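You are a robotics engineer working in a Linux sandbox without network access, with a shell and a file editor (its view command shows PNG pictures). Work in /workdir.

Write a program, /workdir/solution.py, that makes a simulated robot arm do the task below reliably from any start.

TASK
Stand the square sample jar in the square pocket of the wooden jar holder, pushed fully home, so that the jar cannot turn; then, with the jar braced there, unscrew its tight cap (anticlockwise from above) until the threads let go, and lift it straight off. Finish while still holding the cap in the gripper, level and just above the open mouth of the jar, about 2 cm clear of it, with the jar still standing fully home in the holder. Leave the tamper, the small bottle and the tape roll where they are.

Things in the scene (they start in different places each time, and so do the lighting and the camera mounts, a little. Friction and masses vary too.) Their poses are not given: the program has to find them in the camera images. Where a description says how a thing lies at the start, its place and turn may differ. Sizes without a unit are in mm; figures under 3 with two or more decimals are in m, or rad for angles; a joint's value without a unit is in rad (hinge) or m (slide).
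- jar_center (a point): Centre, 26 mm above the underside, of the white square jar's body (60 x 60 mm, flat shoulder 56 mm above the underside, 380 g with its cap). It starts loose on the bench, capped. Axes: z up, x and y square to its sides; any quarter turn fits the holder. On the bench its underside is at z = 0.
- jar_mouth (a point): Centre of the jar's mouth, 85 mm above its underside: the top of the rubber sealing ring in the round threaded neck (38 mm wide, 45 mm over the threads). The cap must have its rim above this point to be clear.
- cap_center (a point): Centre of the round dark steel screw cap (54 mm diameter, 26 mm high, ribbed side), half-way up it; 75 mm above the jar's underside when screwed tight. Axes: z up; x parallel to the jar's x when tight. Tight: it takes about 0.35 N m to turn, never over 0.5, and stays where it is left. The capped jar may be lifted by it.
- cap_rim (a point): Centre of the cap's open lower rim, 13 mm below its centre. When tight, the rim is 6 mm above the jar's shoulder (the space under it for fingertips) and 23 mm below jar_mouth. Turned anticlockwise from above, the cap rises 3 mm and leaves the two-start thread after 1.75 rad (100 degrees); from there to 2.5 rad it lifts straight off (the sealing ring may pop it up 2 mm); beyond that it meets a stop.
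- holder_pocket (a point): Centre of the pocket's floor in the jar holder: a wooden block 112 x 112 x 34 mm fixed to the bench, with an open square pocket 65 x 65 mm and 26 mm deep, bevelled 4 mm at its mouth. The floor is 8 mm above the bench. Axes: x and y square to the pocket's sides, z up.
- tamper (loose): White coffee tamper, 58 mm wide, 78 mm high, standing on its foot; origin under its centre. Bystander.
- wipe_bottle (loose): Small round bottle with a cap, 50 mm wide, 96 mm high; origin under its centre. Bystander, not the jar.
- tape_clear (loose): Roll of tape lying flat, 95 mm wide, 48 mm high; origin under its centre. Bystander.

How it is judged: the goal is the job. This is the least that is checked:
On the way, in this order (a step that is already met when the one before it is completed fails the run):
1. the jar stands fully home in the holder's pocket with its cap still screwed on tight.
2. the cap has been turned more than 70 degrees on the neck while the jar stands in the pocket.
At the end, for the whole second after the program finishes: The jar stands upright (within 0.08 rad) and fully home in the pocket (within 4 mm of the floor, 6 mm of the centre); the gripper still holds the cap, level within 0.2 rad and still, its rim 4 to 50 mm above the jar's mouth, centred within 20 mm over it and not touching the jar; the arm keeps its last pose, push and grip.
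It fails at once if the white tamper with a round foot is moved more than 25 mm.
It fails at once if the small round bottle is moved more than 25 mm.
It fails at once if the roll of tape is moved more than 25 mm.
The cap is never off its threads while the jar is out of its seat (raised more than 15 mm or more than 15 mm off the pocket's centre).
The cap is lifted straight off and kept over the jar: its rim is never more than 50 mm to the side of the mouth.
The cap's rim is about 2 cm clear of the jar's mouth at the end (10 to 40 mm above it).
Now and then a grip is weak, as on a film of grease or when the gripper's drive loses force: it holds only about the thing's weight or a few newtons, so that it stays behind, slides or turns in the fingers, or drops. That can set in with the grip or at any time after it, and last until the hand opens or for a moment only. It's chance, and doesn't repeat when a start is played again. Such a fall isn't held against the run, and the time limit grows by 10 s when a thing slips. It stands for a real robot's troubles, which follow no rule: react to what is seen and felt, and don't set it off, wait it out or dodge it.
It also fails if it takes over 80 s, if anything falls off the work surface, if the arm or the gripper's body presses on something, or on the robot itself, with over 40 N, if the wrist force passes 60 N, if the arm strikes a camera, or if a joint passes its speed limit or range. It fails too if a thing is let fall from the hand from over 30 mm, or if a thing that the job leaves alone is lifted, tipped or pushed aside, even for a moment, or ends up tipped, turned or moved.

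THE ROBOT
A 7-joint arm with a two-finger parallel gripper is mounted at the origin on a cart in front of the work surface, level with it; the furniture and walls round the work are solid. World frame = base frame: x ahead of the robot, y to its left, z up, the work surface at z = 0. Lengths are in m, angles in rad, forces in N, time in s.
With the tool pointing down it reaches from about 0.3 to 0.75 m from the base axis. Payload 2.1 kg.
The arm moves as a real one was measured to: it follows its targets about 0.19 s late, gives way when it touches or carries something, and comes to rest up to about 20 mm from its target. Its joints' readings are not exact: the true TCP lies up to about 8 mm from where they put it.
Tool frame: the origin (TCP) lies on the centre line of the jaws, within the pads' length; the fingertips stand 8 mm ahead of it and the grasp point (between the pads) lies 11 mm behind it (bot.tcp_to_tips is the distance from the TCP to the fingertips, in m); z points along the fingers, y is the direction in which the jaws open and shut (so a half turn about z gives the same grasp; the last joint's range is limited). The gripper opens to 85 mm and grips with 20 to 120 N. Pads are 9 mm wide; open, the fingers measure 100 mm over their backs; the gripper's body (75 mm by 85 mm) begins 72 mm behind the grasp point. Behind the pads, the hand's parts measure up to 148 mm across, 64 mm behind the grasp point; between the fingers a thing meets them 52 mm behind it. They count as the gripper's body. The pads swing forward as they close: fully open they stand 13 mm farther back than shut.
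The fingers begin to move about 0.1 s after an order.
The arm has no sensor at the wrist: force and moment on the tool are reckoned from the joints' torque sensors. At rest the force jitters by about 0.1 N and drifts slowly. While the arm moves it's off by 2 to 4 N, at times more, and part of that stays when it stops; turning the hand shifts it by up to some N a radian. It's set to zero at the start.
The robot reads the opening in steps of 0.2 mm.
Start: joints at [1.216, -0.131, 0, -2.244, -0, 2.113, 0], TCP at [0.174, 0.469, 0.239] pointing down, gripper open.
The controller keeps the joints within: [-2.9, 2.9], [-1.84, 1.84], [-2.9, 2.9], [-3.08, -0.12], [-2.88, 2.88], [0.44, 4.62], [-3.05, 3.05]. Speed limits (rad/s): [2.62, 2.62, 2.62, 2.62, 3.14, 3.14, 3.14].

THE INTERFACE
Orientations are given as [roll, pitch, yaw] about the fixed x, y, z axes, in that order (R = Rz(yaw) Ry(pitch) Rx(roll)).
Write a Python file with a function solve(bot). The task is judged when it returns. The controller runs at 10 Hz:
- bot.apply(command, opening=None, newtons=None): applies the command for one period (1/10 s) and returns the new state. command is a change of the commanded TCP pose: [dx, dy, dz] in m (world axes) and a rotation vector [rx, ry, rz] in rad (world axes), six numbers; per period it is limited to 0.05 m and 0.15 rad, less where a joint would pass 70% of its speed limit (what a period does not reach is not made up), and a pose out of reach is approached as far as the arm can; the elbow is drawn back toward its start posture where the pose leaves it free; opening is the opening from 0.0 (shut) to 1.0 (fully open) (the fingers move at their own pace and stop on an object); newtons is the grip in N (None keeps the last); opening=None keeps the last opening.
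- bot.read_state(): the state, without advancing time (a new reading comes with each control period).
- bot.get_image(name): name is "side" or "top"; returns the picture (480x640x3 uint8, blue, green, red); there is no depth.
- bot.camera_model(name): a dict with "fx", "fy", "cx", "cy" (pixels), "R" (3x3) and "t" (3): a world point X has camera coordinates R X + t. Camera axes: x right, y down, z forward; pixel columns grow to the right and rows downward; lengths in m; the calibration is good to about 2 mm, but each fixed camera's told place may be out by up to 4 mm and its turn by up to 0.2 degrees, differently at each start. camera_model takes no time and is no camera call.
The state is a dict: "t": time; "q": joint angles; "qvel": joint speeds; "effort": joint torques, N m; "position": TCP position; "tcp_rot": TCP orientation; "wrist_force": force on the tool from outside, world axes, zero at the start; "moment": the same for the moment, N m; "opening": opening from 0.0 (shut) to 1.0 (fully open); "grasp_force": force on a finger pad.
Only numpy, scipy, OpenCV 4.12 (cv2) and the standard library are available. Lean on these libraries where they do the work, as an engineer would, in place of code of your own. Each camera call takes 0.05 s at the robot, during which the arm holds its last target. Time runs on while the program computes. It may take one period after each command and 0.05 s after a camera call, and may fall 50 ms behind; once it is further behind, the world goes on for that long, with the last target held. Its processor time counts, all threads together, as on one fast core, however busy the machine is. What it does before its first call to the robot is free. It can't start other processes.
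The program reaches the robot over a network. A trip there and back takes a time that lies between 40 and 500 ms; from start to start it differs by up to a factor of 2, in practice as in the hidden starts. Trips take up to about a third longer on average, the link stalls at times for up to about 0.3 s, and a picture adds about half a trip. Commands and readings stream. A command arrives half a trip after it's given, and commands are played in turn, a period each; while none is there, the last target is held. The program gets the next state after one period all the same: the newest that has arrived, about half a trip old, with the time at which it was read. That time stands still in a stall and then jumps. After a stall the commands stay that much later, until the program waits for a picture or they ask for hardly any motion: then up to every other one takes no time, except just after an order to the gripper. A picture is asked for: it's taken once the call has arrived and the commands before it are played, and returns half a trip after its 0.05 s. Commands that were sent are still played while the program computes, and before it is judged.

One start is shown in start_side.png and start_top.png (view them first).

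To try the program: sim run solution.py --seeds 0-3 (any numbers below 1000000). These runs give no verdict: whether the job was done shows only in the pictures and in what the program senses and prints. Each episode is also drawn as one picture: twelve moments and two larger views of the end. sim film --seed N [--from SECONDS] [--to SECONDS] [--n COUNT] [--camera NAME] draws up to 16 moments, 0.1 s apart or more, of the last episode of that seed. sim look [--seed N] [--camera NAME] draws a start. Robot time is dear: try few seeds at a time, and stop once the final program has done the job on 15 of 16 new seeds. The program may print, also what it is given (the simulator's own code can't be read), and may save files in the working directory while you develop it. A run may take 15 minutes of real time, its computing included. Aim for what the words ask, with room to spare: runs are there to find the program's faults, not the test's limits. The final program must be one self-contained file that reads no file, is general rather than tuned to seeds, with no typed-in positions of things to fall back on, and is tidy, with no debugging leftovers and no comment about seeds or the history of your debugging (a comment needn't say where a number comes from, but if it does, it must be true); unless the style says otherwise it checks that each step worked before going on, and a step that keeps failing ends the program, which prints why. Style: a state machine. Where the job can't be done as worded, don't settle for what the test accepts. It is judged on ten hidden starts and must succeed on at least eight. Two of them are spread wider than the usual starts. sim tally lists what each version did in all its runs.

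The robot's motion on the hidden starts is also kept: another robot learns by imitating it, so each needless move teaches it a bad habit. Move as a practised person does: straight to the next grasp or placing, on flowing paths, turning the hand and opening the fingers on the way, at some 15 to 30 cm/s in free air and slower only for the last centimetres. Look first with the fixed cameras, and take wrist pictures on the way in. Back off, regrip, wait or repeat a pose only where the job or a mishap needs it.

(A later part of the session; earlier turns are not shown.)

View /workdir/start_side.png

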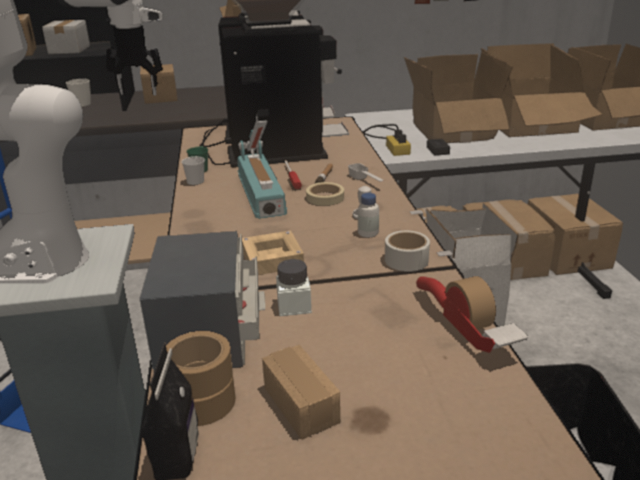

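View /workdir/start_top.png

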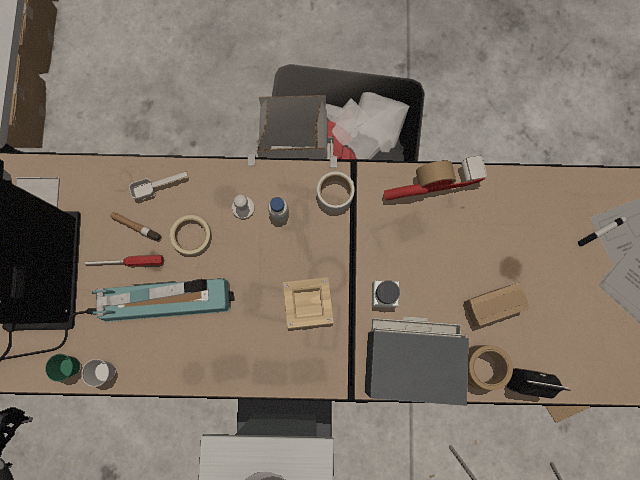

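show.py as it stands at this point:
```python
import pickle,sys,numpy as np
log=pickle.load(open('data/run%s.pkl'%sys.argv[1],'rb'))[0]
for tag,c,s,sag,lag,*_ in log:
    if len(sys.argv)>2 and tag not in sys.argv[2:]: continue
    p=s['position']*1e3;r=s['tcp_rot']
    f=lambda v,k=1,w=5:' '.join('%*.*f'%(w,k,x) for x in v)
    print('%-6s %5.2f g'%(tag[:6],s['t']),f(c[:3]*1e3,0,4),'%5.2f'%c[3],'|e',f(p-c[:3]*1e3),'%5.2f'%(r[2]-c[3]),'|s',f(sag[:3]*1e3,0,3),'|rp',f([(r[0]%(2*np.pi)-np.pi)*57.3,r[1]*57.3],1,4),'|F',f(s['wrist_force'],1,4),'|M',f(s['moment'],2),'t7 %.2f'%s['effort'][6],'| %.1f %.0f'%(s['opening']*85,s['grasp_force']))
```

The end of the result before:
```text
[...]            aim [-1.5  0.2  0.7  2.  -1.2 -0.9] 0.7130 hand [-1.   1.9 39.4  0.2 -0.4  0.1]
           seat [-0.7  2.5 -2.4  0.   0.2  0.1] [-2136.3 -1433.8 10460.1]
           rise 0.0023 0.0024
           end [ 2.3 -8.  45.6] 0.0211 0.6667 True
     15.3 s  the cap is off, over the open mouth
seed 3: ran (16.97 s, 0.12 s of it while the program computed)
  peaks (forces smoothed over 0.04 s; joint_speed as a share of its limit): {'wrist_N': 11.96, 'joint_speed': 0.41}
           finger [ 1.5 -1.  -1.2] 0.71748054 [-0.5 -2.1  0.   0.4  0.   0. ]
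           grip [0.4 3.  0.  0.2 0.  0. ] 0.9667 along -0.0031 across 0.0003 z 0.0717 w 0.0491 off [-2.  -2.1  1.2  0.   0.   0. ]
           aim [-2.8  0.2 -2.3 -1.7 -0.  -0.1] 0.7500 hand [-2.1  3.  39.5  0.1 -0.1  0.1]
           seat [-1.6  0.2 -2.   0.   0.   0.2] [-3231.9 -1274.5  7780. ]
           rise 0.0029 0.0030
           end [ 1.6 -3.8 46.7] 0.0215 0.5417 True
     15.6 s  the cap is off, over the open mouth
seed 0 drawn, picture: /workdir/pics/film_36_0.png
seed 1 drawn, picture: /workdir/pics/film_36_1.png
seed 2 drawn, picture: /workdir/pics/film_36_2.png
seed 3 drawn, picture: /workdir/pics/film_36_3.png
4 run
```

```bash
cd /workdir; python3 show.py 2 | tail -n +40; python3 id3.py 0 1 2 3 105 106 107 108| tail -1
```

```text
reach   4.62 g  489 -386  116 -0.06 |e  -6.4   9.7  29.8  0.00 |s  -0  -1   0 |rp -0.4 -0.7 |F  0.2 -1.1  1.2 |M -0.09 -0.03 -0.02 t7 -0.45 | 85.1 0
reach   4.71 g  489 -386  112 -0.06 |e  -4.3   5.1  24.5  0.00 |s  -0  -1   0 |rp -0.2 -0.2 |F  0.5 -2.5  1.0 |M -0.00 -0.01  0.04 t7 -0.35 | 85.1 0
reach   4.82 g  489 -386  109 -0.06 |e  -2.5   2.5  16.8  0.00 |s  -0  -1   0 |rp -0.1  0.1 |F  1.2 -1.2  0.2 |M  0.01 -0.01  0.08 t7 -0.32 | 85.1 0
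reach   4.91 g  489 -386  108 -0.06 |e  -1.3   2.1  10.5  0.01 |s  -1  -1   0 |rp -0.1  0.2 |F  0.4 -1.7  0.2 |M  0.06 -0.02  0.04 t7 -0.37 | 85.1 0
reach   5.01 g  489 -386  108 -0.06 |e  -0.2   2.5   4.8  0.01 |s  -1  -0   0 |rp  0.1  0.1 |F  0.1 -0.9 -0.4 |M  0.07 -0.04  0.02 t7 -0.14 | 85.1 0
grip    5.41 g  488 -386  107 -0.06 |e   1.4   1.9   0.4  0.00 |s  -1   0   0 |rp  0.4 -0.1 |F -1.1 -1.1  1.2 |M -0.01 -0.06 -0.08 t7 0.37 | 85.1 0
grip    5.52 g  487 -386  103 -0.06 |e   2.7   2.0   4.3  0.00 |s  -1   0   0 |rp  0.4 -0.2 |F -1.3 -1.1  1.1 |M -0.00 -0.06 -0.09 t7 0.37 | 85.1 0
grip    5.61 g  486 -386   98 -0.06 |e   4.0   2.2   9.2  0.00 |s  -1   0   0 |rp  0.3 -0.1 |F -1.2 -1.1  0.9 |M  0.02 -0.07 -0.09 t7 0.41 | 85.1 0
grip    5.71 g  485 -387   93 -0.06 |e   4.6   1.9  14.0  0.00 |s  -1   1   0 |rp  0.2 -0.0 |F -1.0 -1.3  1.5 |M -0.01 -0.05 -0.07 t7 0.39 | 85.1 0
grip    5.82 g  485 -387   87 -0.06 |e   4.8   1.3  18.5  0.00 |s  -0   1   0 |rp  0.2 -0.1 |F -1.1 -1.4  2.2 |M -0.05 -0.08 -0.09 t7 0.24 | 85.1 0
grip    5.92 g  485 -387   81 -0.06 |e   4.0   0.4  21.3  0.01 |s  -1   1  -0 |rp  0.1 -0.2 |F -1.8 -0.7  2.3 |M -0.09 -0.10 -0.14 t7 0.11 | 85.1 0
grip    6.01 g  485 -387   76 -0.06 |e   2.2  -0.1  21.9  0.01 |s  -1   1  -0 |rp  0.1 -0.2 |F -1.3 -0.4  1.8 |M -0.08 -0.05 -0.08 t7 0.37 | 85.1 0
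grip    6.10 g  485 -387   72 -0.06 |e   0.7  -0.2  19.8  0.00 |s  -0   1  -0 |rp  0.1 -0.2 |F -1.1 -0.0  0.7 |M -0.02 -0.03 -0.07 t7 0.43 | 85.1 0
grip    6.22 g  485 -387   71 -0.06 |e  -0.1  -0.2  13.6  0.00 |s  -0   1  -0 |rp  0.1 -0.1 |F -0.1 -1.2  1.1 |M -0.02 -0.01  0.00 t7 0.43 | 85.1 0
grip    6.32 g  485 -387   71 -0.06 |e  -0.1  -0.1   7.7  0.00 |s  -0   1  -0 |rp  0.1 -0.0 |F  1.2 -2.9  0.1 |M  0.13  0.02  0.13 t7 0.58 | 85.1 0
grip    6.42 g  485 -387   71 -0.06 |e  -0.1   0.0   2.8  0.00 |s  -0   1  -0 |rp  0.0  0.1 |F  0.1 -1.8 -0.3 |M  0.10 -0.03  0.02 t7 0.47 | 85.1 0
grip    6.52 g  485 -387   71 -0.06 |e  -0.1   0.1  -0.1  0.00 |s  -0   1  -0 |rp  0.0  0.1 |F -1.7 -2.6 -0.6 |M  0.17 -0.10 -0.10 t7 0.36 | 85.1 0
grip    6.62 g  485 -387   71 -0.06 |e  -0.1   0.2  -1.1  0.00 |s  -0   1  -0 |rp  0.0  0.2 |F -1.6 -2.3 -0.2 |M  0.14 -0.11 -0.10 t7 0.33 | 80.3 0
grip    6.71 g  485 -387   71 -0.06 |e  -0.0   0.1  -1.5  0.00 |s  -0   1  -0 |rp  0.0  0.2 |F -1.2 -2.4 -0.5 |M  0.14 -0.10 -0.07 t7 0.36 | 66.7 0
grip    6.82 g  485 -387   71 -0.06 |e   0.4  -2.3  -0.2  0.00 |s  -0   1  -0 |rp -0.3 -0.1 |F -2.9  1.0  7.8 |M  0.92  0.65  0.02 t7 0.40 | 51.2 66
carry   7.22 g  485 -387   73 -0.06 |e   0.4  -0.6  -0.7  0.00 |s  -0   1  -0 |rp -0.1 -0.1 |F -0.7 -2.0  0.3 |M -0.15 -0.15 -0.07 t7 0.35 | 49.8 114
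carry   7.32 g  485 -387   78 -0.06 |e   0.3  -0.5  -5.7  0.00 |s  -0   1  -0 |rp -0.1 -0.1 |F -1.0 -2.1  0.2 |M -0.16 -0.14 -0.07 t7 0.33 | 49.8 114
carry   7.41 g  486 -386   88 -0.06 |e   0.0  -0.9 -15.7  0.00 |s  -0   1  -0 |rp -0.1 -0.1 |F -1.0 -1.9 -0.6 |M -0.19 -0.12 -0.06 t7 0.38 | 49.8 114
carry   7.52 g  487 -384  101 -0.07 |e  -1.5  -3.7 -28.7  0.01 |s  -0   1  -0 |rp -0.2 -0.1 |F -1.4 -1.6 -3.6 |M  0.08 -0.05 -0.08 t7 0.39 | 49.8 113
carry   7.62 g  491 -375  113 -0.09 |e  -5.4 -11.8 -39.7  0.03 |s  -0   1  -0 |rp -0.2 -0.1 |F -1.5 -2.1 -4.1 |M  0.06 -0.11 -0.10 t7 0.36 | 49.8 113
carry   7.72 g  498 -360  122 -0.13 |e -13.0 -26.1 -42.3  0.07 |s  -0   1  -0 |rp -0.1  0.2 |F -1.0 -2.2 -6.6 |M  0.26 -0.02 -0.03 t7 0.45 | 49.8 114
carry   7.81 g  508 -339  125 -0.18 |e -20.6 -45.4 -35.8  0.11 |s  -0   1  -0 |rp -0.1  0.4 |F -2.4 -1.8 -6.4 |M  0.14 -0.09 -0.15 t7 0.39 | 49.8 114
carry   7.91 g  517 -317  126 -0.24 |e -26.1 -63.0 -22.7  0.15 |s  -0   1  -0 |rp -0.1  0.3 |F -1.5 -4.0 -5.1 |M  0.11 -0.06 -0.04 t7 0.50 | 49.8 114
carry   8.02 g  526 -293  126 -0.30 |e -27.8 -74.3  -8.1  0.17 |s  -0   1  -0 |rp  0.1  0.1 |F -0.7 -4.3 -2.8 |M -0.02  0.04  0.04 t7 0.61 | 49.8 114
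carry   8.12 g  535 -270  126 -0.35 |e -26.3 -80.7   1.4  0.19 |s  -0   1  -0 |rp  0.0 -0.1 |F -1.7 -2.2 -1.8 |M -0.09 -0.07 -0.10 t7 0.39 | 49.8 114
carry   8.22 g  542 -246  126 -0.41 |e -23.6 -81.9   5.3  0.20 |s  -0   1  -0 |rp  0.0 -0.2 |F -1.7 -2.2 -3.4 |M  0.05 -0.15 -0.10 t7 0.38 | 49.8 114
carry   8.31 g  549 -222  126 -0.47 |e -22.2 -81.9   5.1  0.20 |s  -0   1  -0 |rp  0.1  0.1 |F -1.1 -1.6 -5.2 |M  0.23 -0.18 -0.04 t7 0.43 | 49.8 114
carry   8.41 g  556 -198  126 -0.53 |e -20.8 -79.7   3.3  0.21 |s  -0   1  -0 |rp  0.0  0.6 |F  0.3 -1.6 -3.7 |M  0.16 -0.10  0.04 t7 0.59 | 49.8 114
carry   8.51 g  561 -174  126 -0.59 |e -18.9 -79.5   1.7  0.21 |s  -0   1  -0 |rp -0.2  0.7 |F -1.0 -2.1 -4.3 |M  0.19 -0.14 -0.00 t7 0.42 | 49.8 114
carry   8.61 g  567 -149  126 -0.64 |e -16.0 -81.0   0.7  0.21 |s  -0   1  -0 |rp -0.4  0.4 |F -1.1 -2.7 -3.6 |M  0.13 -0.17  0.00 t7 0.49 | 49.8 114
carry   8.72 g  571 -125  126 -0.70 |e -13.2 -80.0   0.1  0.20 |s  -0   1  -0 |rp -0.5  0.2 |F -1.9 -2.8 -5.2 |M  0.24 -0.24 -0.02 t7 0.43 | 49.8 114
carry   8.81 g  574 -102  126 -0.75 |e -11.6 -81.3   0.1  0.20 |s  -0   1  -0 |rp -0.6  0.1 |F  0.2 -4.0 -3.4 |M  0.19 -0.09  0.16 t7 0.65 | 49.8 114
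carry   8.92 g  577  -81  126 -0.80 |e  -8.9 -75.3   0.5  0.19 |s  -0   1  -0 |rp -0.6  0.0 |F -0.0 -2.5 -4.7 |M  0.22 -0.15  0.11 t7 0.56 | 49.8 114
carry   9.01 g  579  -65  126 -0.84 |e  -6.8 -69.3   0.9  0.17 |s  -0   1  -0 |rp -0.6 -0.0 |F -1.9 -1.9 -3.3 |M  0.15 -0.18 -0.00 t7 0.40 | 49.8 114
carry   9.12 g  580  -53  126 -0.87 |e  -4.1 -55.3   1.6  0.14 |s  -0   1  -0 |rp -0.6 -0.1 |F -1.4 -0.7 -2.7 |M  0.13 -0.16 -0.03 t7 0.38 | 49.8 114
carry   9.21 g  581  -45  124 -0.89 |e  -2.4 -42.7   3.3  0.12 |s  -0   1  -0 |rp -0.6 -0.1 |F -2.2 -2.1 -4.9 |M  0.33 -0.29  0.04 t7 0.44 | 49.8 114
carry   9.32 g  581  -41  122 -0.89 |e  -0.8 -26.0   6.1  0.08 |s  -0   1  -0 |rp -0.6 -0.2 |F -2.4 -1.0 -3.9 |M  0.29 -0.23 -0.01 t7 0.36 | 49.8 114
carry   9.42 g  581  -40  119 -0.90 |e   0.1 -12.8   8.8  0.05 |s  -0   1  -0 |rp -0.6 -0.2 |F -2.5 -1.1 -3.4 |M  0.28 -0.20  0.01 t7 0.35 | 49.8 114
carry   9.52 g  581  -40  117 -0.90 |e   0.7  -3.6   9.8  0.03 |s  -0   1  -0 |rp -0.5 -0.2 |F -2.5 -2.1 -3.1 |M  0.30 -0.20  0.06 t7 0.48 | 49.8 114
carry   9.62 g  581  -40  116 -0.90 |e   0.6   1.0   9.0  0.01 |s  -0   1  -0 |rp -0.4 -0.3 |F -3.0 -1.3 -2.4 |M  0.19 -0.17 -0.02 t7 0.42 | 49.8 114
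carry   9.72 g  581  -40  116 -0.90 |e  -0.2   1.9   7.2  0.01 |s   0   1   0 |rp -0.3 -0.3 |F -2.0 -1.7 -1.7 |M  0.04 -0.07  0.00 t7 0.39 | 49.8 114
insert 10.11 g  583  -40  112 -0.90 |e  -2.4   1.7   4.3  0.00 |s   1   1   0 |rp -0.4 -0.2 |F -2.2 -1.4 -3.9 |M  0.11 -0.19 -0.01 t7 0.44 | 49.8 114
insert 10.21 g  583  -40  108 -0.90 |e  -2.4   1.5   8.0  0.00 |s   0   1   0 |rp -0.4 -0.2 |F -2.2 -1.5 -3.9 |M  0.12 -0.18 -0.00 t7 0.44 | 49.8 114
insert 10.31 g  583  -40  104 -0.90 |e  -2.3   1.5  12.0  0.00 |s   0   0   0 |rp -0.4 -0.2 |F -2.0 -1.5 -3.8 |M  0.15 -0.19  0.01 t7 0.21 | 49.8 114
insert 10.41 g  583  -40  100 -0.90 |e  -1.7   1.1  15.2  0.00 |s   0  -0   0 |rp -0.3 -0.2 |F -2.3 -1.5 -3.3 |M  0.13 -0.18 -0.00 t7 -0.18 | 49.8 114
insert 10.52 g  583  -40   96 -0.90 |e  -0.9   0.6  16.6 -0.00 |s   0  -0   0 |rp -0.2 -0.2 |F -2.7 -1.6 -3.7 |M  0.12 -0.22 -0.03 t7 -0.49 | 49.8 114
insert 10.62 g  583  -40   93 -0.90 |e  -0.3   0.3  15.6 -0.00 |s  -0  -0   0 |rp -0.1 -0.2 |F -2.3 -1.8 -3.9 |M  0.14 -0.21  0.01 t7 -0.43 | 49.8 114
insert 10.71 g  583  -40   93 -0.90 |e   0.2   0.2  11.4  0.00 |s  -0  -0   0 |rp -0.0 -0.1 |F -0.2 -0.6 -3.5 |M  0.06 -0.12  0.02 t7 -0.37 | 49.8 114
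insert 10.81 g  583  -40   93 -0.90 |e   0.2   0.3   6.5  0.00 |s  -1  -1   0 |rp -0.0 -0.1 |F -0.7 -1.4 -3.5 |M  0.10 -0.12  0.06 t7 -0.32 | 49.8 114
insert 10.92 g  583  -40   87 -0.90 |e  -0.2   0.4   8.0  0.00 |s  -1  -1   0 |rp -0.1 -0.0 |F -1.2 -2.5 -4.3 |M  0.16 -0.16  0.10 t7 -0.41 | 49.8 114
insert 11.02 g  583  -40   81 -0.90 |e  -0.3   0.5  11.6 -0.00 |s  -1  -1   0 |rp -0.1  0.1 |F -1.1 -3.2 -4.1 |M  0.18 -0.15  0.15 t7 -0.23 | 49.8 114
insert 11.11 g  583  -40   78 -0.90 |e  -0.3   0.6  13.9 -0.00 |s  -1  -1   0 |rp -0.1  0.1 |F -1.0 -2.7 -3.5 |M  0.16 -0.11  0.14 t7 -0.32 | 49.8 114
insert 11.22 g  583  -40   78 -0.90 |e   0.1   0.5  12.3 -0.00 |s  -1  -1   0 |rp -0.0  0.0 |F -1.0 -2.3 -2.3 |M  0.12 -0.16  0.10 t7 -0.30 | 49.8 114
insert 11.31 g  583  -40   78 -0.90 |e  -0.8   0.6   7.1 -0.00 |s  -1  -1   0 |rp -0.1  0.1 |F -1.2 -2.4 -1.5 |M  0.08 -0.13  0.09 t7 -0.34 | 49.8 114
insert 11.41 g  583  -40   78 -0.90 |e  -2.3   0.9  -1.3 -0.00 |s  -1  -1   0 |rp -0.3  0.3 |F -5.1 -1.6 12.7 |M  0.14  0.51  0.03 t7 -0.40 | 49.8 115
insert 11.51 g  583  -40   78 -0.90 |e  -1.5   0.9  -0.4 -0.00 |s  -1  -1   0 |rp -0.2  0.2 |F -5.8 -2.1 12.0 |M  0.23  0.81  0.05 t7 -0.35 | 49.8 115
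insert 11.60 g  583  -40   78 -0.90 |e  -1.6   0.9  -0.3 -0.00 |s  -1  -1   0 |rp -0.2  0.2 |F -4.5 -1.6 10.7 |M  0.21  0.31  0.03 t7 -0.44 | 49.8 115
insert 11.71 g  583  -40   78 -0.90 |e  -0.7   2.6  -0.3  0.00 |s  -1  -1   0 |rp  0.1  0.2 |F -2.3 -4.8  9.9 |M -0.78 -0.01  0.14 t7 -0.20 | 49.3 114
insert 11.82 g  583  -40   78 -0.90 |e  -0.7   2.5  -0.4  0.00 |s  -1  -1   0 |rp  0.1  0.2 |F -2.1 -1.5 10.3 |M  0.45  0.05  0.13 t7 -0.25 | 49.3 114
insert 11.92 g  583  -40   78 -0.90 |e  -0.7   2.5  -0.4  0.00 |s  -1  -1   0 |rp  0.1  0.2 |F -2.1 -1.4 10.5 |M  0.40  0.03  0.13 t7 -0.30 | 49.3 114
unscre 12.02 g  583  -40   78 -0.88 |e  -0.7   2.5  -0.5 -0.02 |s  -1  -1   0 |rp  0.1  0.2 |F -1.9 -1.6 10.3 |M  0.37  0.04  0.13 t7 -0.29 | 49.3 114
unscre 12.12 g  583  -40   78 -0.81 |e  -0.7   2.4  -0.4 -0.08 |s  -1  -1   0 |rp  0.1  0.2 |F -1.9 -1.6 10.4 |M  0.38  0.03  0.14 t7 -0.32 | 49.3 114
unscre 12.21 g  583  -40   78 -0.70 |e  -0.6   2.3  -0.4 -0.19 |s  -1  -1   0 |rp  0.1  0.2 |F -1.9 -1.8 10.3 |M  0.39  0.06  0.11 t7 -0.34 | 49.3 114
unscre 12.32 g  583  -40   78 -0.57 |e  -0.6   2.2  -0.4 -0.31 |s  -1  -1   0 |rp  0.1  0.2 |F -2.8 -2.3 10.4 |M  0.25  0.36  0.07 t7 -0.54 | 49.3 114
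unscre 12.42 g  583  -40   78 -0.44 |e  -0.6   1.9  -0.3 -0.39 |s  -1  -1   0 |rp  0.1  0.2 |F -3.3 -2.6 10.2 |M  0.19  0.50  0.06 t7 -0.59 | 49.3 114
unscre 12.51 g  583  -39   78 -0.31 |e  -0.5   1.4  -0.3 -0.44 |s  -1  -1   0 |rp  0.1  0.2 |F -2.4 -1.7  9.5 |M  0.19  0.41  0.01 t7 -0.56 | 49.3 114
unscre 12.61 g  583  -39   78 -0.18 |e  -0.4   0.8   0.0 -0.46 |s  -1  -1   0 |rp  0.1  0.2 |F -3.7 -2.1  8.0 |M  0.22  0.37 -0.05 t7 -0.57 | 49.3 114
unscre 12.71 g  583  -39   78 -0.05 |e  -0.2   0.1   0.4 -0.47 |s  -1  -1   0 |rp  0.2  0.1 |F -2.7 -1.9  8.2 |M  0.01  0.06 -0.11 t7 -0.69 | 49.3 114
unscre 12.81 g  582  -39   78  0.08 |e  -0.2  -0.7   0.6 -0.47 |s  -1  -1   0 |rp  0.3  0.1 |F -4.5 -1.9  7.8 |M  0.02  0.42 -0.17 t7 -0.68 | 49.3 114
unscre 12.92 g  582  -39   78  0.21 |e  -0.3  -1.4   0.8 -0.46 |s  -1  -1   0 |rp  0.3  0.1 |F -3.7 -2.7  7.5 |M -0.04  0.35 -0.13 t7 -0.64 | 49.3 114
unscre 13.01 g  582  -39   78  0.34 |e  -0.3  -2.0   1.0 -0.47 |s  -1  -1   0 |rp  0.3  0.0 |F -2.9 -2.0  6.3 |M -0.08  0.33 -0.12 t7 -0.60 | 49.3 114
unscre 13.12 g  582  -39   78  0.47 |e  -0.3  -2.5   1.3 -0.46 |s  -1  -1   0 |rp  0.3 -0.0 |F -2.4 -2.7  5.7 |M -0.16  0.25 -0.13 t7 -0.64 | 49.3 114
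unscre 13.21 g  582  -38   78  0.60 |e  -0.4  -3.0   1.5 -0.47 |s  -1  -1   0 |rp  0.3 -0.0 |F -2.8 -2.5  4.7 |M -0.21  0.15 -0.21 t7 -0.69 | 49.3 113
unscre 13.31 g  582  -38   78  0.73 |e  -0.4  -3.5   1.7 -0.47 |s  -1  -1   0 |rp  0.3 -0.1 |F -1.9 -1.7  4.9 |M -0.36  0.15 -0.14 t7 -0.67 | 49.3 113
unscre 13.42 g  582  -38   78  0.86 |e  -0.3  -3.9   1.9 -0.46 |s  -1  -1   0 |rp  0.3 -0.1 |F -1.9 -4.1  4.7 |M -0.26  0.10 -0.20 t7 -0.67 | 49.3 113
unscre 13.51 g  582  -38   78  0.99 |e  -0.2  -4.3   2.0 -0.47 |s  -1  -1   0 |rp  0.3 -0.2 |F -2.5 -2.5  5.1 |M -0.41  0.02 -0.23 t7 -0.74 | 49.3 113
unscre 13.62 g  582  -38   78  1.12 |e   0.1  -4.7   2.2 -0.46 |s  -1  -1   0 |rp  0.2 -0.3 |F  0.3 -1.7  3.7 |M -0.40  0.13 -0.01 t7 -0.54 | 49.3 113
unscre 13.72 g  582  -38   78  1.25 |e   0.5  -5.1   2.3 -0.46 |s  -1  -1   0 |rp  0.2 -0.3 |F  0.2 -2.6  3.2 |M -0.41  0.06 -0.08 t7 -0.64 | 49.3 113
unscre 13.82 g  582  -38   78  1.36 |e   0.9  -5.5   2.4 -0.44 |s  -1  -1   0 |rp  0.1 -0.4 |F  1.3 -3.1  3.8 |M -0.49  0.05 -0.05 t7 -0.53 | 49.3 113
unscre 13.91 g  582  -38   78  1.42 |e   1.2  -5.8   2.3 -0.38 |s  -1  -1   0 |rp  0.1 -0.4 |F  1.4 -3.1  3.4 |M -0.52 -0.01 -0.08 t7 -0.62 | 49.3 113
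unscre 14.01 g  582  -38   78  1.43 |e   1.6  -5.9   2.3 -0.27 |s  -1  -1   0 |rp -0.0 -0.4 |F -0.4 -3.1  2.6 |M -0.54 -0.05 -0.14 t7 -0.51 | 49.3 113
lift_o 14.12 g  582  -38   81  1.43 |e   1.9  -5.7  -1.0 -0.15 |s  -1  -1   0 |rp -0.0 -0.5 |F  0.4 -1.7  3.4 |M -0.50 -0.07 -0.06 t7 -0.45 | 49.3 113
lift_o 14.21 g  582  -38   85  1.43 |e   1.8  -4.8  -4.5 -0.08 |s  -1  -1   0 |rp -0.0 -0.5 |F  1.5 -1.7  4.3 |M -0.56 -0.07 -0.01 t7 -0.26 | 49.3 113
lift_o 14.32 g  582  -39   91  1.43 |e   1.6  -3.6 -10.3 -0.03 |s  -1  -1   0 |rp -0.0 -0.5 |F  0.7 -0.9  3.7 |M -0.59  0.02  0.03 t7 -0.34 | 49.3 113
lift_o 14.41 g  583  -40   97  1.43 |e   1.5  -2.6 -16.3 -0.02 |s  -1  -1   0 |rp  0.1 -0.5 |F  0.5 -1.0  2.2 |M -0.39  0.15  0.01 t7 -0.37 | 49.3 113
lift_o 14.52 g  583  -41  104  1.43 |e   1.4  -1.6 -21.0 -0.01 |s  -1  -1   0 |rp  0.2 -0.4 |F  1.5 -0.3 -2.1 |M -0.07  0.00  0.01 t7 -0.41 | 49.3 114
lift_o 14.61 g  583  -42  111  1.43 |e   1.2  -0.1 -24.9 -0.01 |s  -1  -1   0 |rp  0.2 -0.3 |F  1.7  0.5 -1.6 |M -0.17 -0.01  0.07 t7 -0.36 | 49.3 114
lift_o 14.71 g  583  -43  117  1.43 |e   0.7   1.2 -25.9 -0.00 |s  -1  -1   0 |rp  0.4 -0.3 |F  1.7 -0.8 -3.2 |M -0.14  0.13 -0.02 t7 -0.44 | 49.3 114
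lift_o 14.81 g  584  -43  121  1.43 |e   0.6   1.6 -22.8 -0.00 |s  -1  -1   0 |rp  0.4 -0.4 |F -0.2 -0.1 -2.7 |M  0.00  0.10 -0.02 t7 -0.41 | 49.3 114
lift_o 14.92 g  584  -43  123  1.43 |e   0.6   0.8 -15.8 -0.00 |s  -1  -1   0 |rp  0.5 -0.5 |F -0.1 -0.4 -1.9 |M -0.01  0.07 -0.04 t7 -0.48 | 49.3 114
lift_o 15.01 g  584  -43  123  1.43 |e   0.7  -0.7  -9.0 -0.00 |s  -1  -1   0 |rp  0.4 -0.5 |F -0.4  0.5 -1.0 |M -0.07  0.01  0.04 t7 -0.39 | 49.3 114
(array([ 0.71,  1.28,  0.44,  0.91,  0.68,  0.73,  0.48, -1.27,  0.67, -0.16,  0.34,  3.16]), np.float64(0.42178200495846446), np.float64(1.019749755461736))
```

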